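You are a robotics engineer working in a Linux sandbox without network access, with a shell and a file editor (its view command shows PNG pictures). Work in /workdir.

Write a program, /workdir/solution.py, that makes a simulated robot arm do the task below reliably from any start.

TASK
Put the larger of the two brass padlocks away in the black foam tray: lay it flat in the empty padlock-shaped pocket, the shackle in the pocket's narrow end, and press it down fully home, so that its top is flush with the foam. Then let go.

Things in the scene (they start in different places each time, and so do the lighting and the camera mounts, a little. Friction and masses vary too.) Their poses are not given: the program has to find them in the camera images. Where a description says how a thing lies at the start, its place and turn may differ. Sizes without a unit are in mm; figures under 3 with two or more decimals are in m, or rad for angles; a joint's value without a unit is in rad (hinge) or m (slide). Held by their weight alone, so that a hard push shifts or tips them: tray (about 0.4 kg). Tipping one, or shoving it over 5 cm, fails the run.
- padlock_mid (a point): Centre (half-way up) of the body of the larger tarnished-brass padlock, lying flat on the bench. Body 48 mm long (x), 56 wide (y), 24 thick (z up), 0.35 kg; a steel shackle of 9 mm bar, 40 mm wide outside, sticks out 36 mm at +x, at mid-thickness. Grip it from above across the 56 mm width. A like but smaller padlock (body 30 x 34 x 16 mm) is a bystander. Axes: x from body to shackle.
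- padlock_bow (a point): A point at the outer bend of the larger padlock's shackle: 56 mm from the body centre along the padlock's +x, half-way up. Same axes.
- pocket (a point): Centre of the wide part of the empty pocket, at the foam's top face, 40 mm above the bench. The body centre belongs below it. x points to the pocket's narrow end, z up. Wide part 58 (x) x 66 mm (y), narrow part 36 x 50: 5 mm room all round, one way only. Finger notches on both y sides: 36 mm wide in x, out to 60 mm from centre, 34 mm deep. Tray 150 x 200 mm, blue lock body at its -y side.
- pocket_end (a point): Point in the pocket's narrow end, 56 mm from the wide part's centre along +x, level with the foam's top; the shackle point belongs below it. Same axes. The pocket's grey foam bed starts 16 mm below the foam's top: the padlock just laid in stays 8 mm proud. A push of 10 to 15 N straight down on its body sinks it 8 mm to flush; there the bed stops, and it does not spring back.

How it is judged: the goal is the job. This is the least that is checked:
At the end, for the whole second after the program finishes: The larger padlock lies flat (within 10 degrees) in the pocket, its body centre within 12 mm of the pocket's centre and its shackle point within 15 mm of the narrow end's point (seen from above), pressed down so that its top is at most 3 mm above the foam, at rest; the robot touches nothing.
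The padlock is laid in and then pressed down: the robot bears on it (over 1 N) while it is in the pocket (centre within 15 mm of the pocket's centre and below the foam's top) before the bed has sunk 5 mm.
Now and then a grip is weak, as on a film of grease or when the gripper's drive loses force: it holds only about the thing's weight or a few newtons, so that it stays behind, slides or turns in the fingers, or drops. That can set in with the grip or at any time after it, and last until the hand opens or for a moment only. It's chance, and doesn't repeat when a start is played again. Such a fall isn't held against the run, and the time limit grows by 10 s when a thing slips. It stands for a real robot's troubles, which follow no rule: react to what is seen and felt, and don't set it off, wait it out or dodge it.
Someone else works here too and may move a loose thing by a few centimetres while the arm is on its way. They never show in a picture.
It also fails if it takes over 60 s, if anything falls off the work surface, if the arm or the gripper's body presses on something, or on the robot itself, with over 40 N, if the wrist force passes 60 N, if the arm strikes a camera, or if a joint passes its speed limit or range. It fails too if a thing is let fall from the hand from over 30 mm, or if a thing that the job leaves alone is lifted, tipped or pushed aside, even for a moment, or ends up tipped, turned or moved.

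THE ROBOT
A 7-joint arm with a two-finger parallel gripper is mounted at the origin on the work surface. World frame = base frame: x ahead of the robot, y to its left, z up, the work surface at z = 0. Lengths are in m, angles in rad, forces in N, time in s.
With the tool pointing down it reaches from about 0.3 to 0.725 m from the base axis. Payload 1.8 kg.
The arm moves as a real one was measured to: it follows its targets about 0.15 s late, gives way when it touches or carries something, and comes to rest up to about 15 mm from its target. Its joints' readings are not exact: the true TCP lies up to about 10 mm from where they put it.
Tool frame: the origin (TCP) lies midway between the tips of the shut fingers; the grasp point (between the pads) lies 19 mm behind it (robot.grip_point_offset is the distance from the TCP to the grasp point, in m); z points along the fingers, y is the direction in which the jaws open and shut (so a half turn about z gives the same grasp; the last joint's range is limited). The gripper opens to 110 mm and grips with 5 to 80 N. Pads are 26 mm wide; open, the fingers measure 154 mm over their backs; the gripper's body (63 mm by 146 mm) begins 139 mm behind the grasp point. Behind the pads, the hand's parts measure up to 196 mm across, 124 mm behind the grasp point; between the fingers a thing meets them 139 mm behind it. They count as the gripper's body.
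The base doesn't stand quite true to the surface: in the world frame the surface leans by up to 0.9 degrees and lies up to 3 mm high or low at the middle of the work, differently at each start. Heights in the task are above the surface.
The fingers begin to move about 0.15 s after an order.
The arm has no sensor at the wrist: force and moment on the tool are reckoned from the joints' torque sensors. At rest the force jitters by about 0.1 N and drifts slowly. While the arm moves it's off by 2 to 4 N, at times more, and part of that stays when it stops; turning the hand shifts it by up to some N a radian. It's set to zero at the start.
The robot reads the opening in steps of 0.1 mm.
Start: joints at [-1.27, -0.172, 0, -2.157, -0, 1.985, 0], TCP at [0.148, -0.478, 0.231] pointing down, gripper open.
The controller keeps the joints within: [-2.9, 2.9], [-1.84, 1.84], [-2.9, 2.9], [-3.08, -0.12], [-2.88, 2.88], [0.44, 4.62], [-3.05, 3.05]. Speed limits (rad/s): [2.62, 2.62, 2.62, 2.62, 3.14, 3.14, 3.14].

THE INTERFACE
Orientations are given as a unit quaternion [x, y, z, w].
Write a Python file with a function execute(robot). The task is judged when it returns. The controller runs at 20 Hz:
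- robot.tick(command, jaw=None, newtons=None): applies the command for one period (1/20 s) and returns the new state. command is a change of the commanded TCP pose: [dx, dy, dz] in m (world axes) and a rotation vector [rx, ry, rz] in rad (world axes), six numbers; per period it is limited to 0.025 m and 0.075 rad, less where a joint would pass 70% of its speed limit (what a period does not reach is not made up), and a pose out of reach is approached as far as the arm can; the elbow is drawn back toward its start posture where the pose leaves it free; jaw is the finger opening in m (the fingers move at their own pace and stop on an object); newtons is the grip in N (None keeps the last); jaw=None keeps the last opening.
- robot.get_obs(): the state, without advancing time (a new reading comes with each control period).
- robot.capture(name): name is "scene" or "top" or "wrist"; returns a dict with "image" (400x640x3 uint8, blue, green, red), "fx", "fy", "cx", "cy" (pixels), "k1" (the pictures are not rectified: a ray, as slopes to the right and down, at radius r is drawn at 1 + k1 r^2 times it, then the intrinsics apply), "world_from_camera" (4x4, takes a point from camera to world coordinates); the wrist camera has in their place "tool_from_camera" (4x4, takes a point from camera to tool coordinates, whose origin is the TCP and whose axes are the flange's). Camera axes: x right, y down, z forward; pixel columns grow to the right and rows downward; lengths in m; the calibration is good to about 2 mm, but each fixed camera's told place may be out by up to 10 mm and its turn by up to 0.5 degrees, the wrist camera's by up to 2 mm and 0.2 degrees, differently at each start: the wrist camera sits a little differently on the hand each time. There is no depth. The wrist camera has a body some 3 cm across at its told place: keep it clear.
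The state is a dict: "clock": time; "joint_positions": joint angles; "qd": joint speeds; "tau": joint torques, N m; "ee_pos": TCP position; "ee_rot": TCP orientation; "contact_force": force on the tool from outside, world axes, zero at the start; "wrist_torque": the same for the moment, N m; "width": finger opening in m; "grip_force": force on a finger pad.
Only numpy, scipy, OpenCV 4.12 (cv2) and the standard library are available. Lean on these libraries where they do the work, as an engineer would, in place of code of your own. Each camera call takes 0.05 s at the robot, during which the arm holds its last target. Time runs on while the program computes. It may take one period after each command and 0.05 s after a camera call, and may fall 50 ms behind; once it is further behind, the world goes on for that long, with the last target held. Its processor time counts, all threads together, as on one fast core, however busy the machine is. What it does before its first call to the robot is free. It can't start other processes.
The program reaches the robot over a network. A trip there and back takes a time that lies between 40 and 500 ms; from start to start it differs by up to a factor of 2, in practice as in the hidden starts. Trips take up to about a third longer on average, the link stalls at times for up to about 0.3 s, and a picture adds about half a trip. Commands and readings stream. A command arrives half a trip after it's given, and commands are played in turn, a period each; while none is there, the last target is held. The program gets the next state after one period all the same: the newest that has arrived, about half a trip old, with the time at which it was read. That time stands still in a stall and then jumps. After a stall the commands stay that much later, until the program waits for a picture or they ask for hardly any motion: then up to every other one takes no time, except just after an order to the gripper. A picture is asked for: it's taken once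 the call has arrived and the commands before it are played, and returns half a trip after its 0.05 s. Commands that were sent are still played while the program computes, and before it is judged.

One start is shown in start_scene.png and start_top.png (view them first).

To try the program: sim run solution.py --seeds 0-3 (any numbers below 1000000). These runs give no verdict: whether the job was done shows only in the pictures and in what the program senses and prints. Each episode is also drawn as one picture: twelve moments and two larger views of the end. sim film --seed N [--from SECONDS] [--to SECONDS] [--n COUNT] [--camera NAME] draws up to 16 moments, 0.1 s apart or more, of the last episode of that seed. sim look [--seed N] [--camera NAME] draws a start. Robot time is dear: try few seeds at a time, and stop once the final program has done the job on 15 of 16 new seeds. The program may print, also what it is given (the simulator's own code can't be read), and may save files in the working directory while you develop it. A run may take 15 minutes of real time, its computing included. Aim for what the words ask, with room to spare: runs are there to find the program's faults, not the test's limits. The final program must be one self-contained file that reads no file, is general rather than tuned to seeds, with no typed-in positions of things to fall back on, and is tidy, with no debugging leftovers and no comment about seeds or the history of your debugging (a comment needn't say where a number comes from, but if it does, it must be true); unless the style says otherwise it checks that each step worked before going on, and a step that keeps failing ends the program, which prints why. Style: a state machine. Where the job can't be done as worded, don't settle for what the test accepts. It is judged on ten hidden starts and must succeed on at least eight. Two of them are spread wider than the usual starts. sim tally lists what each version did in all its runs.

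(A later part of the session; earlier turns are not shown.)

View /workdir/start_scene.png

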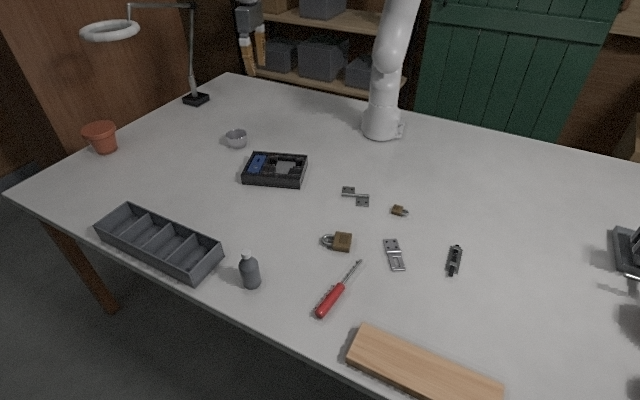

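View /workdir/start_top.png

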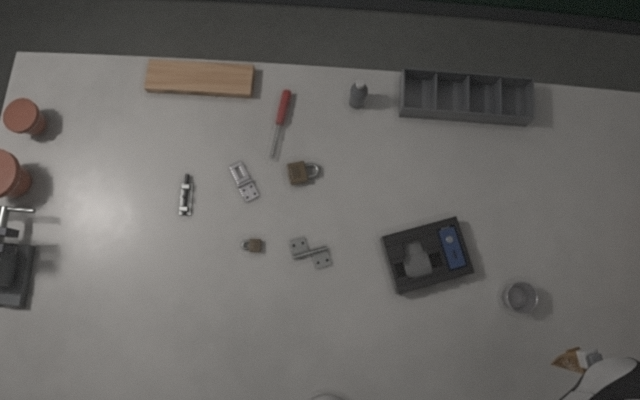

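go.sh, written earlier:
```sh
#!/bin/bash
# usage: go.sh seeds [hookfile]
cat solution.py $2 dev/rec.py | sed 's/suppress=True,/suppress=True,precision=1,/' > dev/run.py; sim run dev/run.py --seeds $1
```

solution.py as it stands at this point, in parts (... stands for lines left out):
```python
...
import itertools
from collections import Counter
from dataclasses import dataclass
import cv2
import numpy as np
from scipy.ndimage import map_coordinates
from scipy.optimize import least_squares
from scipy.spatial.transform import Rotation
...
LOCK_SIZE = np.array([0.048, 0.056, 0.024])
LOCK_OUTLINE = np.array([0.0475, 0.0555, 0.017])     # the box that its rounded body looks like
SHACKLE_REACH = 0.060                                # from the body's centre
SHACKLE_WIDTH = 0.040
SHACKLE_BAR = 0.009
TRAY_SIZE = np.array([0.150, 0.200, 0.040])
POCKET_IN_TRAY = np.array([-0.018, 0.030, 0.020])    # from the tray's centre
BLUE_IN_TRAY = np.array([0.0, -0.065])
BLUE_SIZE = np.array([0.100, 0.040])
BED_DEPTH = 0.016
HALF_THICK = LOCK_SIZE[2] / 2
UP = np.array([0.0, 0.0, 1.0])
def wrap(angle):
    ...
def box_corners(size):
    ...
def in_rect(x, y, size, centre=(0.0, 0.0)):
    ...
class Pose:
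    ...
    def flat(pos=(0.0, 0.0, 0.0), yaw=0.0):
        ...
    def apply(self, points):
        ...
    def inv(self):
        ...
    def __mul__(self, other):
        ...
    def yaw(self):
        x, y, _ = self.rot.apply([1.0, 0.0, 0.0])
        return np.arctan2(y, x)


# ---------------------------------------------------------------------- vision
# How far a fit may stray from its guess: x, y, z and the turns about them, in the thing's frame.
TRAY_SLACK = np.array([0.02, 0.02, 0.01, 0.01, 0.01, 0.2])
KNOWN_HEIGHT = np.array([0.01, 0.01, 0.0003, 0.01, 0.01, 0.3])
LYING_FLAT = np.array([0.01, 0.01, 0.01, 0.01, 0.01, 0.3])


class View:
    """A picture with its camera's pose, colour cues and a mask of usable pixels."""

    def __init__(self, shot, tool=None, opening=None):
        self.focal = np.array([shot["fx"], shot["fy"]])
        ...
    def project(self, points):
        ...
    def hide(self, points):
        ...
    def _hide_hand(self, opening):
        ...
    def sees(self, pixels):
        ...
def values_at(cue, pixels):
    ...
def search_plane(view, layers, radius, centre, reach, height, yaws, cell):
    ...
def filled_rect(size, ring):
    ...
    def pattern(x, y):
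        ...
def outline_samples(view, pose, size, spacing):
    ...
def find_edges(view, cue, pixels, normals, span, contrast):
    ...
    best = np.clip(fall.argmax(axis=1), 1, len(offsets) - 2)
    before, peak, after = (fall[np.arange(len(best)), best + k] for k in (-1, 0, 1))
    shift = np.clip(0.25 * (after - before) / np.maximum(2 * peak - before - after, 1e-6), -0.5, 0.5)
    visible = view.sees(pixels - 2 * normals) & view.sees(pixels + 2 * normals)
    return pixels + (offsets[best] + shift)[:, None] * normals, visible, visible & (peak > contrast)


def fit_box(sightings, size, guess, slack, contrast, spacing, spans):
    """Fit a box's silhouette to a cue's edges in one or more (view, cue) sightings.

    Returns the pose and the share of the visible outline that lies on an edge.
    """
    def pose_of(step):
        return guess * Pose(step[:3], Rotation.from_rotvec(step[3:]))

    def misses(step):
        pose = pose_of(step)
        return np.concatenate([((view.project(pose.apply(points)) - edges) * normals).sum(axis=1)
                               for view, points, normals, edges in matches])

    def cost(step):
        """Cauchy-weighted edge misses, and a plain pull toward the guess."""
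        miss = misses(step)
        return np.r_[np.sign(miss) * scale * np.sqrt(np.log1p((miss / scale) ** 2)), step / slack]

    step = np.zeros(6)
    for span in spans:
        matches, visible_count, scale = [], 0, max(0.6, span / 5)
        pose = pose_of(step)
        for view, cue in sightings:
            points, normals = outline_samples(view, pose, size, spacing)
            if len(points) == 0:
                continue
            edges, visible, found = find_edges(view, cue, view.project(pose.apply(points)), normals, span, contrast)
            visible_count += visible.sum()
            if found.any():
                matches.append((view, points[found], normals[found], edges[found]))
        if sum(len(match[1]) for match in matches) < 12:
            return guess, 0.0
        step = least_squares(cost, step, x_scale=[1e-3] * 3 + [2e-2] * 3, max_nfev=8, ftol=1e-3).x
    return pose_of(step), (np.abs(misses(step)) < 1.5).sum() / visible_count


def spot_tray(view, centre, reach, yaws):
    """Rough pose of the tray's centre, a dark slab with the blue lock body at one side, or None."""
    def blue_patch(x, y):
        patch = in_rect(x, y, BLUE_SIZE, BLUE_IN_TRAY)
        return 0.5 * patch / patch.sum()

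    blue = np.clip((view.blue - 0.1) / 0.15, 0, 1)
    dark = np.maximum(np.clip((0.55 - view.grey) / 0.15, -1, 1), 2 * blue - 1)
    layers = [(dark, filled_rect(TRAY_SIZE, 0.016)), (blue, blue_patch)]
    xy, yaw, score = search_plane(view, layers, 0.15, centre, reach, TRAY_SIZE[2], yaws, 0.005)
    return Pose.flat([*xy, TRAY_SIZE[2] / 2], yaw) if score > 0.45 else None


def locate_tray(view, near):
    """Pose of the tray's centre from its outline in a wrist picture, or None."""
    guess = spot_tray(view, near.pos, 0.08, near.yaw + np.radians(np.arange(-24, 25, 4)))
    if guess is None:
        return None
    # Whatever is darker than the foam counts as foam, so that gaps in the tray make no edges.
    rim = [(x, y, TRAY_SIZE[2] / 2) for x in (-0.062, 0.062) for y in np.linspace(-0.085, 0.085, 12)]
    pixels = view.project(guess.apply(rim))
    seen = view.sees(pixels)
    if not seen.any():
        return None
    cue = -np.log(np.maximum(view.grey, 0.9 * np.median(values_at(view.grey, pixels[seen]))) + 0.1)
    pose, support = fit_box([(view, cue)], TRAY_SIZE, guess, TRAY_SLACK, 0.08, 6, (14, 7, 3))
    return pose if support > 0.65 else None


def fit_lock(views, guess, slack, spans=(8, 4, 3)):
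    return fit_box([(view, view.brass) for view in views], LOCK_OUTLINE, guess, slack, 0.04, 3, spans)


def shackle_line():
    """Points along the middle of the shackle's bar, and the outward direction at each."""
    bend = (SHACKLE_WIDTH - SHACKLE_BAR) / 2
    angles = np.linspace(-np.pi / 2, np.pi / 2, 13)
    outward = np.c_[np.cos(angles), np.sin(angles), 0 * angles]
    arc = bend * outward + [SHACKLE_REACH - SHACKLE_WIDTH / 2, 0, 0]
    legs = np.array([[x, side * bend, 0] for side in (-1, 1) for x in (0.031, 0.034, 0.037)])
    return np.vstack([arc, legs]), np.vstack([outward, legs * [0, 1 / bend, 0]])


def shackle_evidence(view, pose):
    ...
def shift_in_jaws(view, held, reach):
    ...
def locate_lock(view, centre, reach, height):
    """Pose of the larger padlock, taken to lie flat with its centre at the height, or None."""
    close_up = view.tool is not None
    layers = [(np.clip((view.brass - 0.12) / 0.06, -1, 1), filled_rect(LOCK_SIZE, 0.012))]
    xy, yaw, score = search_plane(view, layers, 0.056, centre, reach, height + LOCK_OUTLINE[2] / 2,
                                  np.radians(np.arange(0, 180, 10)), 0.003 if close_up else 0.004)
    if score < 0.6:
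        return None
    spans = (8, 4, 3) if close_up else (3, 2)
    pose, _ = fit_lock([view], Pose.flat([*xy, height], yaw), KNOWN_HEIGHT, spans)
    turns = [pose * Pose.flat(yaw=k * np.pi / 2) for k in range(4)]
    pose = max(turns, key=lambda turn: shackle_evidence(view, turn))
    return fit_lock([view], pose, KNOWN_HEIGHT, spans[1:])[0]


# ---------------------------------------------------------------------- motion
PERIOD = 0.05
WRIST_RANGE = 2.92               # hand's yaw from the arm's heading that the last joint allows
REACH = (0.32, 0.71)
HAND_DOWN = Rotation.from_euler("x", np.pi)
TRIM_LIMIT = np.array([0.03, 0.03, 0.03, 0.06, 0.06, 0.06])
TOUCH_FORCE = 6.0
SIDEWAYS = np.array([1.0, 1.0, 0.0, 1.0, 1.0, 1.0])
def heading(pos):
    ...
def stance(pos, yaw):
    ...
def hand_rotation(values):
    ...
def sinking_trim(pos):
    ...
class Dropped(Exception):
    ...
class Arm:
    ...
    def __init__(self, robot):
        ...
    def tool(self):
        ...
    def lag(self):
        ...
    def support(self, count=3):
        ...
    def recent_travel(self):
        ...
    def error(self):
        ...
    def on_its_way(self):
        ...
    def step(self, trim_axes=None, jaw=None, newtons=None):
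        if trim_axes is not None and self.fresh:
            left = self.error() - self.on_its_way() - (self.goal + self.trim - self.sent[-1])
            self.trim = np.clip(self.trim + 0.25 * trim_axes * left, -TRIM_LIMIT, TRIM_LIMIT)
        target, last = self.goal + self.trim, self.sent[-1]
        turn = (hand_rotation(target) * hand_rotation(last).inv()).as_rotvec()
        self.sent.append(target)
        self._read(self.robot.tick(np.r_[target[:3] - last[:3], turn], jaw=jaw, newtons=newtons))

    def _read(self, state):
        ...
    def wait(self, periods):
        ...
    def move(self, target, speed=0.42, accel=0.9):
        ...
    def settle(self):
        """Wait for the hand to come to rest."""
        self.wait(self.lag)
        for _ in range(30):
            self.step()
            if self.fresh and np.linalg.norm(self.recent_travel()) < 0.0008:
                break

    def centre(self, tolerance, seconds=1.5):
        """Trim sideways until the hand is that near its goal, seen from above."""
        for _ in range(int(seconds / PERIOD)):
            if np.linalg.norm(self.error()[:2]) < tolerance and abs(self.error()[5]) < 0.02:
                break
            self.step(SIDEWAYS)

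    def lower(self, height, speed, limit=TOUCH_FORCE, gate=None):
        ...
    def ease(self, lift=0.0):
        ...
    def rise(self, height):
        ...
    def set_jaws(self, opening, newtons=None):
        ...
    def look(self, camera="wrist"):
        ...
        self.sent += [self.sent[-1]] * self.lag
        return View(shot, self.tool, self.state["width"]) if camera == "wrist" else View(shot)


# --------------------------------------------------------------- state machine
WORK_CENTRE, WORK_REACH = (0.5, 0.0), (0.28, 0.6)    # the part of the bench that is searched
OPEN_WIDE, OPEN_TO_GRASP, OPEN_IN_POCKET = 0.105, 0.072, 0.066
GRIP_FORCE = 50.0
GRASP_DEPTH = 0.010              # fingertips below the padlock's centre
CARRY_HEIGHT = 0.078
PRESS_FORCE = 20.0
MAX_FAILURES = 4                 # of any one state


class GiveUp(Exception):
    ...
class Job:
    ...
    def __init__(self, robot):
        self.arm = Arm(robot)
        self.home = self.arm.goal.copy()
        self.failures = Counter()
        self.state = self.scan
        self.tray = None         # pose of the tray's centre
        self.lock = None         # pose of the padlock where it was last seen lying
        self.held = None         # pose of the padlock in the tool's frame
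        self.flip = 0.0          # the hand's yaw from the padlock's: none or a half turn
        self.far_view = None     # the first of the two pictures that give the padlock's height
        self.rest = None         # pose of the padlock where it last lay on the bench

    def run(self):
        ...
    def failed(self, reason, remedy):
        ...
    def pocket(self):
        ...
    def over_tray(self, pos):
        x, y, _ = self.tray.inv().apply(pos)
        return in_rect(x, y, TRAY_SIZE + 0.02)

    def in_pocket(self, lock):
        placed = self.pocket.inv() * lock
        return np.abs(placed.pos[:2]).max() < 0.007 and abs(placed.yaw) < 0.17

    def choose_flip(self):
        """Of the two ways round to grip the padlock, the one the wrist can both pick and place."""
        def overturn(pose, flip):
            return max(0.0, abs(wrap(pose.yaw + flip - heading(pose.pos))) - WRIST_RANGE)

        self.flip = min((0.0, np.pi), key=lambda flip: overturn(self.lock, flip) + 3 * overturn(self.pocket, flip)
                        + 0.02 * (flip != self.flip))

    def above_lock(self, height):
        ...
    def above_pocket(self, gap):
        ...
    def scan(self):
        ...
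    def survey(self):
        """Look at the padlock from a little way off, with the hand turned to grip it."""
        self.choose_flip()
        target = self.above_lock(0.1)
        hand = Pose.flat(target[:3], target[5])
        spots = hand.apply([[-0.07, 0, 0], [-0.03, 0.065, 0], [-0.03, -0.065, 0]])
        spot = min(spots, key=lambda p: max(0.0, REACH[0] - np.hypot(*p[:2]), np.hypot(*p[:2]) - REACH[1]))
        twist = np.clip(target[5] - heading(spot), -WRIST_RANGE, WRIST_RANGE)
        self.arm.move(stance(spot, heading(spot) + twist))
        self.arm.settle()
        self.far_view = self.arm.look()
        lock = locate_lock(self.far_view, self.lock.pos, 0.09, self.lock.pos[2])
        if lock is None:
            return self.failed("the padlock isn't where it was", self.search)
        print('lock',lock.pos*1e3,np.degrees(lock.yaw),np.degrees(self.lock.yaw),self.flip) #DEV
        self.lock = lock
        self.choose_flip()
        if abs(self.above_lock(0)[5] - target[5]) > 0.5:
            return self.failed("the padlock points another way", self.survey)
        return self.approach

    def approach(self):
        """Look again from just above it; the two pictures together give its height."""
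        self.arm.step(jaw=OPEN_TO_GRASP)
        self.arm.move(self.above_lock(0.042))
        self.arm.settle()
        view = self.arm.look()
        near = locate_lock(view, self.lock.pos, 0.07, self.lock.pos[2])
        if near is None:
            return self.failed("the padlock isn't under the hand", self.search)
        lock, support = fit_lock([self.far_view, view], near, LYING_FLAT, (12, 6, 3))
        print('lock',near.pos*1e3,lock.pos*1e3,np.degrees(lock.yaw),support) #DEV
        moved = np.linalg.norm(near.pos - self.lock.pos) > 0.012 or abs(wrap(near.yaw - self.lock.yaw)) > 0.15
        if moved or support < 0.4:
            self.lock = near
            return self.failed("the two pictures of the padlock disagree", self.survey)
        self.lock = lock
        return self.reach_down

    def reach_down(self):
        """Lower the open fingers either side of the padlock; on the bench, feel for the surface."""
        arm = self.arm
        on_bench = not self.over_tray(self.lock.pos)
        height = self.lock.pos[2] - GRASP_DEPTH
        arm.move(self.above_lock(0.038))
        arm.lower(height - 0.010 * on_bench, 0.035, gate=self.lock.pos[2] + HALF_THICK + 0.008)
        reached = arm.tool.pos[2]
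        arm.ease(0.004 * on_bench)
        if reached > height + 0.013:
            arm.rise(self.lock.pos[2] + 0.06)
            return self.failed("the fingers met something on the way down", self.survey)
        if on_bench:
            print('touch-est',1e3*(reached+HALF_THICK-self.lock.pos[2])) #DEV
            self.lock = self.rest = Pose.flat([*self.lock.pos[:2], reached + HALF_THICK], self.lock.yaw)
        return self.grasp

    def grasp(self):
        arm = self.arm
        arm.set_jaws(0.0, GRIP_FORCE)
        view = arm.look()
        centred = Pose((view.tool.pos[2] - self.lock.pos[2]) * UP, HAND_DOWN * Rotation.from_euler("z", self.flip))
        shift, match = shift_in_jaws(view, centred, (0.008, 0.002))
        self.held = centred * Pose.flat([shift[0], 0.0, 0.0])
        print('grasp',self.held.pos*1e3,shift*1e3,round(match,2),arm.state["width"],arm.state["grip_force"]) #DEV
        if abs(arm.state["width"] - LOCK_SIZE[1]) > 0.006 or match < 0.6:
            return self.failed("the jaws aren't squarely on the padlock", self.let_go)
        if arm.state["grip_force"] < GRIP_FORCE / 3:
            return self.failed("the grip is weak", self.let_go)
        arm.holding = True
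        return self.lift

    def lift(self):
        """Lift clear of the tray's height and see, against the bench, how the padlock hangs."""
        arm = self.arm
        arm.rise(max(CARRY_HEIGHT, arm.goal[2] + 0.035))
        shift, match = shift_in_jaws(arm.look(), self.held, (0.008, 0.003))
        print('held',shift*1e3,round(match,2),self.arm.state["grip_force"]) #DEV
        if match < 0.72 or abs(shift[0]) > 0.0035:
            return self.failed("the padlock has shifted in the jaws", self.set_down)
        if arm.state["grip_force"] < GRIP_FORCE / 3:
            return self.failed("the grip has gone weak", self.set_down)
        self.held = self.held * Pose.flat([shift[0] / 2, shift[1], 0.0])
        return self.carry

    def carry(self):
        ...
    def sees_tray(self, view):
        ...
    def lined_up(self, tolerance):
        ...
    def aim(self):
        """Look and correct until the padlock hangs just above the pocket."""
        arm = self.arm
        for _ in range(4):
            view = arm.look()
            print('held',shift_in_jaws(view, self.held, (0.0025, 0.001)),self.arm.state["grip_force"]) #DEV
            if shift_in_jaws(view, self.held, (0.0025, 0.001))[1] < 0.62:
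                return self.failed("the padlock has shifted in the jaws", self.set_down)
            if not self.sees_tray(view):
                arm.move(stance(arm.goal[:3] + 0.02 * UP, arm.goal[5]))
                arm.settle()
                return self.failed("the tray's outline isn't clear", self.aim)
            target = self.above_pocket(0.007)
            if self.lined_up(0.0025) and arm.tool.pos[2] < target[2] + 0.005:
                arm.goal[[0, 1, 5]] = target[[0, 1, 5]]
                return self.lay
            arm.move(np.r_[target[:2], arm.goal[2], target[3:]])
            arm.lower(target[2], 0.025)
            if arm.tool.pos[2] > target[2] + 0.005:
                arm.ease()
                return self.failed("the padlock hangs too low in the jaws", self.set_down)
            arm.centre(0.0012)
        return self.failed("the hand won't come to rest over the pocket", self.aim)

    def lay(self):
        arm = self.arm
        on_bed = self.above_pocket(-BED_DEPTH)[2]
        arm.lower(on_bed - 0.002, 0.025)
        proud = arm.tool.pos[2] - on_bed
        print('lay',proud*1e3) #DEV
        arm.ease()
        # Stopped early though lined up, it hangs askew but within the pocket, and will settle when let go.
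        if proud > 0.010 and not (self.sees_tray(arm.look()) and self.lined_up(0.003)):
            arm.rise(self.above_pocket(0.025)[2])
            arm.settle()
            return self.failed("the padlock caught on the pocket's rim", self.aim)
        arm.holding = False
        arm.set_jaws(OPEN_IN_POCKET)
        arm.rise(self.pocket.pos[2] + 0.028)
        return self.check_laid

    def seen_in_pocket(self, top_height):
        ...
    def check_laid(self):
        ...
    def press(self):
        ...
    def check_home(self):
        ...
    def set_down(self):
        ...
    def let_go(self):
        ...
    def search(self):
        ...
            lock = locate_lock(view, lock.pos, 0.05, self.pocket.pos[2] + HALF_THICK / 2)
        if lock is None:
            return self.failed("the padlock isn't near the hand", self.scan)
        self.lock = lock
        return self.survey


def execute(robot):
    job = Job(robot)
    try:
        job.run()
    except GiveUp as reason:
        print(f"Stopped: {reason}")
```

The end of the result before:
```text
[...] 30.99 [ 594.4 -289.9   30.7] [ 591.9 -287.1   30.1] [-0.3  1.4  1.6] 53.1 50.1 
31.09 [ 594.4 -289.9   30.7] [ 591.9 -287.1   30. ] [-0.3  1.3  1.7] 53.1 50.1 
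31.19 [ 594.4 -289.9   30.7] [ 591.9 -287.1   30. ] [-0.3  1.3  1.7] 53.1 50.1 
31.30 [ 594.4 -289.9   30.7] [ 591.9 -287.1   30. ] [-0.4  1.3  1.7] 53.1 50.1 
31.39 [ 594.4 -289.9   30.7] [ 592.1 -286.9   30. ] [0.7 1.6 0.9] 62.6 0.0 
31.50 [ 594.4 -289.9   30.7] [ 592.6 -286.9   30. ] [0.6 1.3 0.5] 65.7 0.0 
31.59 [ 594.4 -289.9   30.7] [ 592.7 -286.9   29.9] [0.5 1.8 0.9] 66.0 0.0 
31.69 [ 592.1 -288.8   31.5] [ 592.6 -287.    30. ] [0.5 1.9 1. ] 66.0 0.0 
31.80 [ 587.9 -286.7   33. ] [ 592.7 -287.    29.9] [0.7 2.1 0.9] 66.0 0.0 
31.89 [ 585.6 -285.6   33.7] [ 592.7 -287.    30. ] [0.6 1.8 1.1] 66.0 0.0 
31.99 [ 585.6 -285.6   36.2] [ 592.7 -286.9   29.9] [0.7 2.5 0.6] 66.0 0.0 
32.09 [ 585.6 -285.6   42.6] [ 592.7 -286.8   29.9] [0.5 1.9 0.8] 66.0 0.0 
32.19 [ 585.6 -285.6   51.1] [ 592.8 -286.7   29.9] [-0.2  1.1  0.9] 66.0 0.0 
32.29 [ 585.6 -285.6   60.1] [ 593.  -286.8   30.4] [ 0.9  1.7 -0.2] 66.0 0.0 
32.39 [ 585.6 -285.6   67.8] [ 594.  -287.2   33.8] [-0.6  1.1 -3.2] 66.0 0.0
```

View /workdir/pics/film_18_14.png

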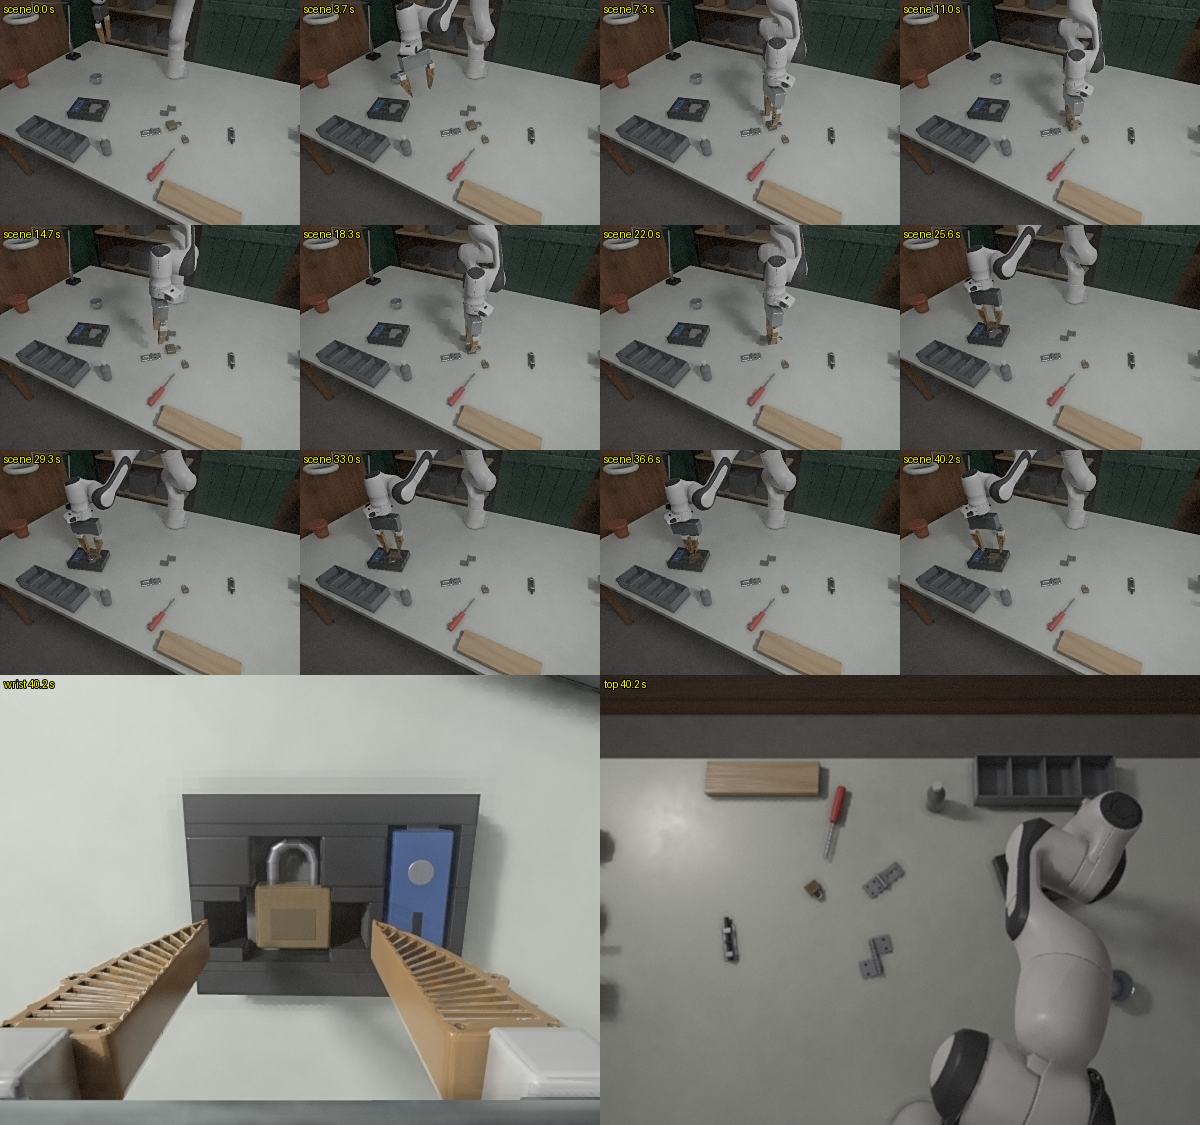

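```bash
cd /workdir; python3 - <<'E'
s=open('solution.py').read()
def rep(a,b,n=1):
    global s
    assert s.count(a)==n,(s.count(a),a); s=s.replace(a,b)
def between(a,b,new):
    global s
    i=s.index(a); j=s.index(b,i); s=s[:i]+new+s[j:]
rep("0.25 * trim_axes","0.18 * trim_axes")
rep("LYING_FLAT = np.array([0.01, 0.01, 0.01, 0.01, 0.01, 0.3])\n","")
rep("KNOWN_HEIGHT = np","LOCK_SLACK = np")
between("def fit_box(","def spot_tray",'''def fit_box(view, cue, size, guess, slack, contrast, spacing, spans):
    """Fit a box's silhouette to a cue's edges, sought within ever smaller spans of pixels.

    Returns the pose and the share of the visible outline that lies on an edge.
    """
    def pose_of(step):
        return guess * Pose(step[:3], Rotation.from_rotvec(step[3:]))

    def misses(step):
        return ((view.project(pose_of(step).apply(points)) - edges) * normals).sum(axis=1)[found]

    def cost(step):
        """Cauchy-weighted edge misses, and a plain pull toward the guess."""
        miss = misses(step)
        return np.r_[np.sign(miss) * scale * np.sqrt(np.log1p((miss / scale) ** 2)), step / slack]

    step = np.zeros(6)
    for span in spans:
        pose, scale = pose_of(step), max(0.6, span / 5)
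        points, normals = outline_samples(view, pose, size, spacing)
        if len(points) < 12:
            return guess, 0.0
        edges, visible, found = find_edges(view, cue, view.project(pose.apply(points)), normals, span, contrast)
        if found.sum() < 12:
            return guess, 0.0
        step = least_squares(cost, step, x_scale=[1e-3] * 3 + [2e-2] * 3, max_nfev=8, ftol=1e-3).x
    return pose_of(step), (np.abs(misses(step)) < 1.5).sum() / visible.sum()


''')
rep("fit_box([(view, cue)], TRAY","fit_box(view, cue, TRAY")
between("def fit_lock(","def shackle_line","")
between("    spans = (8, 4, 3) if close_up","# ---------------------------------------------------------------------- motion",'''
    def fit(guess, spans):
        return fit_box(view, view.brass, LOCK_OUTLINE, guess, LOCK_SLACK, 0.04, 3, spans)[0]

    body = fit(Pose.flat([*xy, height], yaw), (8, 4) if close_up else (3, 2))
    turns = [body * Pose.flat(yaw=k * np.pi / 2) for k in range(4)]
    print('  ev %.2f'%score,np.round([shackle_evidence(view, turn) for turn in turns],2).tolist()) #DEV
    lock = fit(max(turns, key=lambda turn: shackle_evidence(view, turn)), (5, 3) if close_up else (2,))
    return Pose.flat([*lock.pos[:2], height], lock.yaw)


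''')
rep("        self.far_view = None     # the first of the two pictures that give the padlock's height\n","")
rep('''        self.far_view = self.arm.look()
        lock = locate_lock(self.far_view, self.lock.pos, 0.09, self.lock.pos[2])
''','''        lock = self.find_lock(self.arm.look(), self.lock.pos, 0.09)
''')
rep("    def choose_flip",'''    def find_lock(self, view, near, reach):
        """The padlock's pose in a wrist picture, on the bench or fallen on the tray, or None."""
        lock = locate_lock(view, near, reach, HALF_THICK if self.rest is None else self.rest.pos[2])
        if lock is not None and self.over_tray(lock.pos):
            raised = locate_lock(view, lock.pos, 0.04, self.pocket.pos[2] + HALF_THICK / 2)
            if raised is not None and self.over_tray(raised.pos):
                return raised
        return lock

    def choose_flip''')
rep("return in_rect(x, y, TRAY_SIZE + 0.02)","return in_rect(x, y, TRAY_SIZE)")
between("    def approach(","    def reach_down",'''    def approach(self):
        """Look again from just above it, in case it has been moved."""
        self.arm.step(jaw=OPEN_TO_GRASP)
        self.arm.move(self.above_lock(0.045))
        self.arm.settle()
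        lock = self.find_lock(self.arm.look(), self.lock.pos, 0.07)
        if lock is None:
            return self.failed("the padlock isn't under the hand", self.search)
        print('lock',lock.pos*1e3,np.degrees(lock.yaw)) #DEV
        moved = np.linalg.norm(lock.pos - self.lock.pos) > 0.012 or abs(wrap(lock.yaw - self.lock.yaw)) > 0.15
        self.lock = lock
        if moved:
            return self.failed("the padlock has been moved", self.survey)
        return self.reach_down

''')
rep('arm.move(self.above_lock(0.038))','arm.move(self.above_lock(0.036), accel=0.25)')
rep('GRIP_FORCE / 3','WEAK_GRIP',2)
rep("GRIP_FORCE = 50.0\n","GRIP_FORCE, WEAK_GRIP = 50.0, 35.0\n")
rep("            arm.move(np.r_[target[:2], arm.goal[2], target[3:]])\n","            arm.move(np.r_[target[:2], (arm.goal[2] + target[2]) / 2, target[3:]], accel=0.15)\n")
rep("arm.centre(0.0012)","arm.centre(0.0015)")
rep("def centre(self, tolerance, seconds=1.5)","def centre(self, tolerance, seconds=1.2)")
rep("arm.lower(on_bed - 0.002, 0.025)","arm.lower(on_bed - 0.007, 0.022, limit=5.0)")
rep(".max() < 0.007",".max() < 0.008")
between("        view = arm.look()\n        lock = locate_lock(view, last","\n\ndef execute",'''        view = arm.look()
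        self.tray = locate_tray(view, self.tray) or self.tray
        lock = self.find_lock(view, last, 0.2)
        if lock is None:
            return self.failed("the padlock isn't near the hand", self.scan)
        self.lock = lock
        return self.survey
''')
rep('''        self.lock = lock
        self.choose_flip()
''','''        self.lock = lock
        if self.in_pocket(lock) and not self.failures["press"]:
            return self.press
        self.choose_flip()
''')
open('solution.py','w').write(s)
E
cat > dev/hook_drop.py <<'E'

def HOOK(r,jaw,newtons):
    if not r.log: return jaw,newtons
    o=r.log[-1][2]
    if not hasattr(r,'st'):
        r.st=0; r.n=0
        import pickle
        k=int(r.caps[0]['fx']*1000) if r.caps else None
        if k is None: del r.st; return jaw,newtons
        r.dly=DELAYS[k%len(DELAYS)]
    if r.st==0 and o['grip_force']>40 and o['ee_pos'][2]>0.06: r.st=1
    if r.st==1:
        r.n+=1
        if r.n>=r.dly: r.st=2; r.n=0; print('FORCED DROP at',o['clock'],o['ee_pos']*1e3); return 0.060,None
    if r.st==2:
        r.n+=1
        if jaw is not None: r.st=3
        elif r.n==4: r.st=3; return 0.0,None
    return jaw,newtons
E
(cat dev/hook_drop.py; echo "DELAYS=[25,35,45,55,65,72]") > dev/h.py; dev/go.sh 20-25 dev/h.py | grep -v "low r"
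```

```text
seed 20: ran (28.7 s, 0.3 s of it while the program computed)
  peaks (forces smoothed over 0.04 s; joint_speed as a share of its limit): {'wrist_N': 29.51, 'joint_speed': 0.29}; upsets: ['padlock was moved 26 mm at 4.1 s']
  printed:
      0.0 s  scan
      ev 0.85 [0.10999999940395355, 0.03999999910593033, 0.0, 0.009999999776482582]
      0.8 s  survey
      ev 0.93 [0.5199999809265137, 0.009999999776482582, 0.009999999776482582, 0.009999999776482582]
    lock [499.3 185.8  12. ] 139.86476469637412 137.82922920298526 0.0
      6.0 s  approach
      ev 0.92 [0.46000000834465027, 0.019999999552965164, 0.019999999552965164, 0.019999999552965164]
    lock [499.7 188.5  12. ] 139.74252062589449
      7.9 s  reach_down
    touch-est 1.0788544720828595
     10.5 s  grasp
    grasp [  2.    0.  -11.2] [2. 0. 0.] 0.86 0.053808 50.151030411627175
     11.5 s  lift
    held [-0.5  0.5  0. ] 0.97 49.99419593023134
     12.9 s  carry
     16.1 s  aim
    held (array([-0.,  0.,  0.]), np.float32(0.8396304)) 49.994209674803756
    tray [ 437.5 -213.6   25.1] 1.4262913889819655 [ -1.9   1.6 -20.3]
    FORCED DROP at 16.8917 [ 419.3 -185.8   72.3]
             the padlock slipped out of the jaws
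     17.5 s  search
      ev 0.77 [0.28999999165534973, 0.05999999865889549, 0.019999999552965164, 0.12999999523162842]
      ev 0.90 [0.8399999737739563, 0.07999999821186066, 0.029999999329447746, 0.12999999523162842]
     19.6 s  survey
      ev 0.80 [0.41999998688697815, 0.05999999865889549, 0.019999999552965164, 0.10000000149011612]
      ev 0.91 [0.7799999713897705, 0.07000000029802322, 0.029999999329447746, 0.11999999731779099]
    lock [ 415.8 -184.    50.1] 6.157264710129537 5.7487863345784405 0.0
     21.2 s  press
             pushed with 20 N; fingertips -1.4 mm from the foam's top
     26.5 s  check_home
      ev 0.89 [0.7599999904632568, 0.10000000149011612, 0.019999999552965164, 0.11999999731779099]
    placed [  0.1  -1.  -12. ] 4.951705476018444 tray [ 437.8 -212.6   24.9] 1.4727897204555582
    The padlock lies flush in its pocket.
    /workdir/data/r_921822780.pkl
seed 21: ran (44.52 s, 0.36 s of it while the program computed)
  peaks (forces smoothed over 0.04 s; joint_speed as a share of its limit): {'wrist_N': 26.52, 'joint_speed': 0.33}
  printed:
      0.0 s  scan
      ev 0.67 [0.0, 0.009999999776482582, 0.18000000715255737, 0.03999999910593033]
      0.9 s  survey
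      ev 0.93 [0.009999999776482582, 0.009999999776482582, 0.7400000095367432, 0.03999999910593033]
    lock [450.3 169.5  12. ] -173.69923335394688 -172.85630400232102 0.0
      7.0 s  approach
      ev 0.87 [0.009999999776482582, 0.019999999552965164, 0.7799999713897705, 0.03999999910593033]
    lock [450.9 171.9  12. ] -173.3241236840539
      8.9 s  reach_down
    touch-est 3.6684916981200333
     11.5 s  grasp
    grasp [  3.5   0.  -11.3] [ 3.5 -1.   0. ] 0.88 0.053808 50.14970263066061
     12.6 s  lift
    held [-1. -1.  0.] 0.98 49.85669160465477
     14.2 s  carry
    FORCED DROP at 17.7667 [ 593.3 -171.8   73.6]
             the padlock slipped out of the jaws
     18.5 s  search
      ev 0.76 [0.03999999910593033, 0.27000001072883606, 0.25, 0.11999999731779099]
      ev 0.91 [0.03999999910593033, 0.25999999046325684, 0.8999999761581421, 0.15000000596046448]
     20.4 s  survey
      ev 0.78 [0.03999999910593033, 0.27000001072883606, 0.25999999046325684, 0.09000000357627869]
      ev 0.92 [0.03999999910593033, 0.20999999344348907, 0.8700000047683716, 0.14000000059604645]
    lock [ 586.1 -230.3   52.2] -6.5113457976041484 -7.102889147145432 0.0
     22.3 s  approach
      ev 0.75 [0.03999999910593033, 0.12999999523162842, 0.5699999928474426, 0.15000000596046448]
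      ev 0.88 [0.03999999910593033, 0.20000000298023224, 0.8399999737739563, 0.30000001192092896]
    lock [ 587.2 -229.3   52.2] -9.39972932406668
     24.3 s  reach_down
     27.4 s  grasp
    grasp [-2.   0.  -6.9] [-2.  0.  0.] 0.87 0.05301 49.78095258032681
     28.5 s  lift
    held [2.  0.5 0. ] 0.83 49.802305967914435
     29.8 s  carry
     30.7 s  aim
    held (array([0., 0., 0.]), np.float32(0.7988689)) 49.80202689517682
    tray [ 593.4 -262.7   26.3] -18.59860183414673 [ -0.5  -1.4 -16. ]
    held (array([-0.,  0.,  0.]), np.float32(0.8082694)) 49.802166207209666
    tray [ 593.3 -262.6   26.3] -18.489840231014888 [-0.8 -0.5 -0.4]
     32.9 s  lay
    lay 10.331594640572526
    tray [ 593.2 -262.    26.2] -18.566972704738916 [-1.1  1.4 13.2]
     36.4 s  check_laid
      ev 0.80 [0.06, 0.0, 0.85, 0.0]
    placed [-3.7 -1.8 -4. ] 1.2538395150289392 tray [ 593.3 -262.4   26.1] -18.55798807412504
     37.3 s  press
             pushed with 20 N; fingertips -1.7 mm from the foam's top
     42.1 s  check_home
      ev 0.90 [0.05000000074505806, 0.30000001192092896, 0.8399999737739563, 0.20999999344348907]
    placed [ -0.5  -2.  -12. ] 2.1921390302260853 tray [ 593.3 -262.5   26.1] -18.53919776219666
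    The padlock lies flush in its pocket.
    /workdir/data/r_921825097.pkl
seed 22: ran (28.1 s, 0.3 s of it while the program computed)
  peaks (forces smoothed over 0.04 s; joint_speed as a share of its limit): {'wrist_N': 29.26, 'joint_speed': 0.43}
  printed:
      0.0 s  scan
      ev 0.87 [0.009999999776482582, 0.009999999776482582, 0.17000000178813934, 0.009999999776482582]
      0.9 s  survey
      ev 0.92 [0.009999999776482582, 0.009999999776482582, 0.4300000071525574, 0.009999999776482582]
    lock [435.1  17.9  12. ] -82.44512704750701 -82.82799110134852 0.0
      4.7 s  approach
      ev 0.89 [0.009999999776482582, 0.009999999776482582, 0.5099999904632568, 0.019999999552965164]
    lock [433.8  18.   12. ] -82.57422591223713
      6.7 s  reach_down
    touch-est 0.968183116442433
      9.4 s  grasp
    grasp [ -1.    0.  -11.1] [-1. -1.  0.] 0.78 0.053808 50.15650181168894
     10.4 s  lift
    held [-0.5 -0.5  0. ] 0.99 49.99535839029704
     11.9 s  carry
     14.7 s  aim
    held (array([-0.,  0.,  0.]), np.float32(0.8550459)) 49.99527202679019
    tray [ 522.2 -215.1   22. ] 7.547960012264536 [  6.   -0.9 -23.5]
    FORCED DROP at 15.9083 [ 497.  -188.    67.8]
             the padlock slipped out of the jaws
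     16.6 s  search
      ev 0.79 [0.44999998807907104, 0.07000000029802322, 0.019999999552965164, 0.1899999976158142]
      ev 0.91 [0.8899999856948853, 0.12999999523162842, 0.029999999329447746, 0.18000000715255737]
     18.7 s  survey
      ev 0.79 [0.3100000023841858, 0.12999999523162842, 0.029999999329447746, 0.20000000298023224]
      ev 0.93 [0.7300000190734863, 0.1899999976158142, 0.03999999910593033, 0.20999999344348907]
    lock [ 500.2 -194.3   47.2] 7.087782378058978 7.872201416908792 0.0
     20.4 s  press
             pushed with 20 N; fingertips -0.6 mm from the foam's top
     25.8 s  check_home
      ev 0.88 [0.8999999761581421, 0.1599999964237213, 0.019999999552965164, 0.25999999046325684]
    placed [ -1.   -6.4 -12.1] 0.9074609208952907 tray [ 521.7 -215.5   21.1] 7.531259872560318
    The padlock lies flush in its pocket.
    /workdir/data/r_921822635.pkl
seed 23: ran (28.65 s, 0.39 s of it while the program computed)
  peaks (forces smoothed over 0.04 s; joint_speed as a share of its limit): {'wrist_N': 25.17, 'joint_speed': 0.3}; upsets: ['padlock was moved 27 mm at 3.5 s']
  printed:
      0.0 s  scan
      ev 0.83 [0.17000000178813934, 0.009999999776482582, 0.009999999776482582, 0.009999999776482582]
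      0.8 s  survey
      ev 0.94 [0.7900000214576721, 0.009999999776482582, 0.009999999776482582, 0.009999999776482582]
    lock [378.9 263.1  12. ] 59.325183648701234 57.70089380818096 0.0
      5.1 s  approach
      ev 0.85 [0.67, 0.02, 0.05, 0.0]
    lock [378.6 260.4  12. ] 58.85645186197776
      7.0 s  reach_down
    touch-est 2.1442027998378013
      9.8 s  grasp
    grasp [  1.5   0.  -11. ] [1.5 0.5 0. ] 0.95 0.053808 49.94941147226655
     11.0 s  lift
    held [0.  0.5 0. ] 0.99 49.938157474100535
     12.5 s  carry
     15.2 s  aim
    held (array([-0., -0.,  0.]), np.float32(0.8931366)) 49.93833320535259
    tray [ 537.3 -155.6   28.6] -17.3475645779458 [  0.3   3.1 -16.6]
    FORCED DROP at 16.425 [ 528.9 -123.6   64.5]
             the padlock slipped out of the jaws
     17.1 s  search
      ev 0.72 [0.03999999910593033, 0.12999999523162842, 0.7699999809265137, 0.11999999731779099]
      ev 0.91 [0.03999999910593033, 0.23999999463558197, 1.0199999809265137, 0.15000000596046448]
     19.2 s  survey
      ev 0.73 [0.07000000029802322, 0.03999999910593033, 0.10000000149011612, 0.23000000417232513]
      ev 0.92 [0.029999999329447746, 0.1599999964237213, 0.9100000262260437, 0.23000000417232513]
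    lock [ 528.9 -125.4   53.9] -12.640444928146753 -11.491285945086435 0.0
     20.8 s  press
             pushed with 20 N; fingertips -2.7 mm from the foam's top
     26.3 s  check_home
      ev 0.89 [0.029999999329447746, 0.3499999940395355, 0.9200000166893005, 0.10999999940395355]
    placed [ -0.1  -3.3 -12. ] 5.969336018939185 tray [ 537.1 -156.4   28.5] -17.387197931120795
    The padlock lies flush in its pocket.
    /workdir/data/r_921823106.pkl
seed 24: ran (26.76 s, 0.38 s of it while the program computed)
  peaks (forces smoothed over 0.04 s; joint_speed as a share of its limit): {'wrist_N': 29.72, 'joint_speed': 0.43}; upsets: ['padlock was moved 35 mm at 3.4 s']
  printed:
      0.0 s  scan
      ev 0.86 [0.009999999776482582, 0.009999999776482582, 0.12999999523162842, 0.03999999910593033]
      0.8 s  survey
      ev 0.91 [0.029999999329447746, 0.009999999776482582, 0.5, 0.019999999552965164]
    lock [662.2  -6.8  12. ] -161.66580249060485 -161.68525745704895 0.0
      5.4 s  approach
      ev 0.85 [0.009999999776482582, 0.009999999776482582, 0.6000000238418579, 0.029999999329447746]
    lock [660.5  -4.8  12. ] -161.05234042606133
      7.2 s  reach_down
    touch-est 4.101008170550258
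      9.9 s  grasp
    grasp [  1.    0.  -11.2] [1. 2. 0.] 0.79 0.053808 50.210307747902334
     10.7 s  lift
    held [0.  2.5 0. ] 0.94 49.98257186395802
     12.1 s  carry
    FORCED DROP at 15.6583 [ 426.9 -251.3   70.4]
             the padlock slipped out of the jaws
     16.3 s  search
      ev 0.75 [0.019999999552965164, 0.07000000029802322, 0.28999999165534973, 0.2199999988079071]
      ev 0.88 [0.8500000238418579, 0.2199999988079071, 0.019999999552965164, 0.10999999940395355]
     17.9 s  survey
      ev 0.78 [0.3400000035762787, 0.12999999523162842, 0.029999999329447746, 0.1899999976158142]
      ev 0.86 [1.0299999713897705, 0.3199999928474426, 0.019999999552965164, 0.18000000715255737]
    lock [ 429.3 -265.3   42.9] 1.2889555295873483 0.04279729435108477 0.0
     19.4 s  press
             pushed with 20 N; fingertips +0.1 mm from the foam's top
     24.7 s  check_home
      ev 0.84 [0.75, 0.18000000715255737, 0.019999999552965164, 0.10999999940395355]
    placed [ -0.1   2.7 -12. ] -0.2306001537720966 tray [ 449.6 -299.1   17. ] 0.47168362123101315
    The padlock lies flush in its pocket.
    /workdir/data/r_921825733.pkl
seed 25: ran (27.82 s, 0.28 s of it while the program computed)
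  peaks (forces smoothed over 0.04 s; joint_speed as a share of its limit): {'wrist_N': 27.18, 'joint_speed': 0.29}
  printed:
      0.0 s  scan
      ev 0.81 [0.14000000059604645, 0.009999999776482582, 0.05000000074505806, 0.009999999776482582]
      0.8 s  survey
      ev 0.93 [0.5, 0.009999999776482582, 0.029999999329447746, 0.009999999776482582]
    lock [535.5 -42.5  12. ] 69.4129507859792 71.27788517469433 0.0
      4.7 s  approach
      ev 0.89 [0.6200000047683716, 0.019999999552965164, 0.029999999329447746, 0.019999999552965164]
    lock [535.9 -42.9  12. ] 70.20054116602846
      6.5 s  reach_down
    touch-est 2.7675714601648056
      9.3 s  grasp
    grasp [  1.5   0.  -11.3] [1.5 2.  0. ] 0.89 0.053808 50.12600149017999
     10.3 s  lift
    held [0.  1.5 0. ] 0.98 49.997410461910476
     11.7 s  carry
     13.7 s  aim
    held (array([0., 0., 0.]), np.float32(0.9054814)) 49.997438798091025
    tray [ 547.2 -255.5   24.7] -5.577541571965805 [ 10.5  -2.1 -22.1]
    FORCED DROP at 15.6417 [ 529.3 -225.7   52.7]
    held (array([0., 0., 0.]), np.float32(0.9110438)) 0.0
    tray [ 548.8 -256.1   25.6] -5.626888372399748 [-0.6  1.1 -1.8]
     16.1 s  lay
             the padlock slipped out of the jaws
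     16.6 s  search
      ev 0.71 [0.20000000298023224, 0.029999999329447746, 0.10000000149011612, 0.11999999731779099]
      ev 0.88 [0.029999999329447746, 0.23000000417232513, 0.7099999785423279, 0.20000000298023224]
     18.7 s  survey
      ev 0.74 [0.029999999329447746, 0.25999999046325684, 0.46000000834465027, 0.14000000059604645]
      ev 0.89 [0.03999999910593033, 0.3499999940395355, 0.7200000286102295, 0.1599999964237213]
    lock [ 533.9 -231.1   50.4] -5.81667241224658 -5.577948606639173 0.0
     20.2 s  press
             pushed with 20 N; fingertips -1.9 mm from the foam's top
     25.6 s  check_home
      ev 0.85 [0.05999999865889549, 0.1599999964237213, 0.800000011920929, 0.15000000596046448]
    placed [  2.9  -4.8 -12.1] -0.4913214695678275 tray [ 546.8 -256.4   24.1] -5.616950130345882
    The padlock lies flush in its pocket.
    /workdir/data/r_921826158.pkl
seed 20 drawn, picture: /workdir/pics/film_24_20.png
seed 21 drawn, picture: /workdir/pics/film_24_21.png
seed 22 drawn, picture: /workdir/pics/film_24_22.png
seed 23 drawn, picture: /workdir/pics/film_24_23.png
seed 24 drawn, picture: /workdir/pics/film_24_24.png
seed 25 drawn, picture: /workdir/pics/film_24_25.png
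6 run
```

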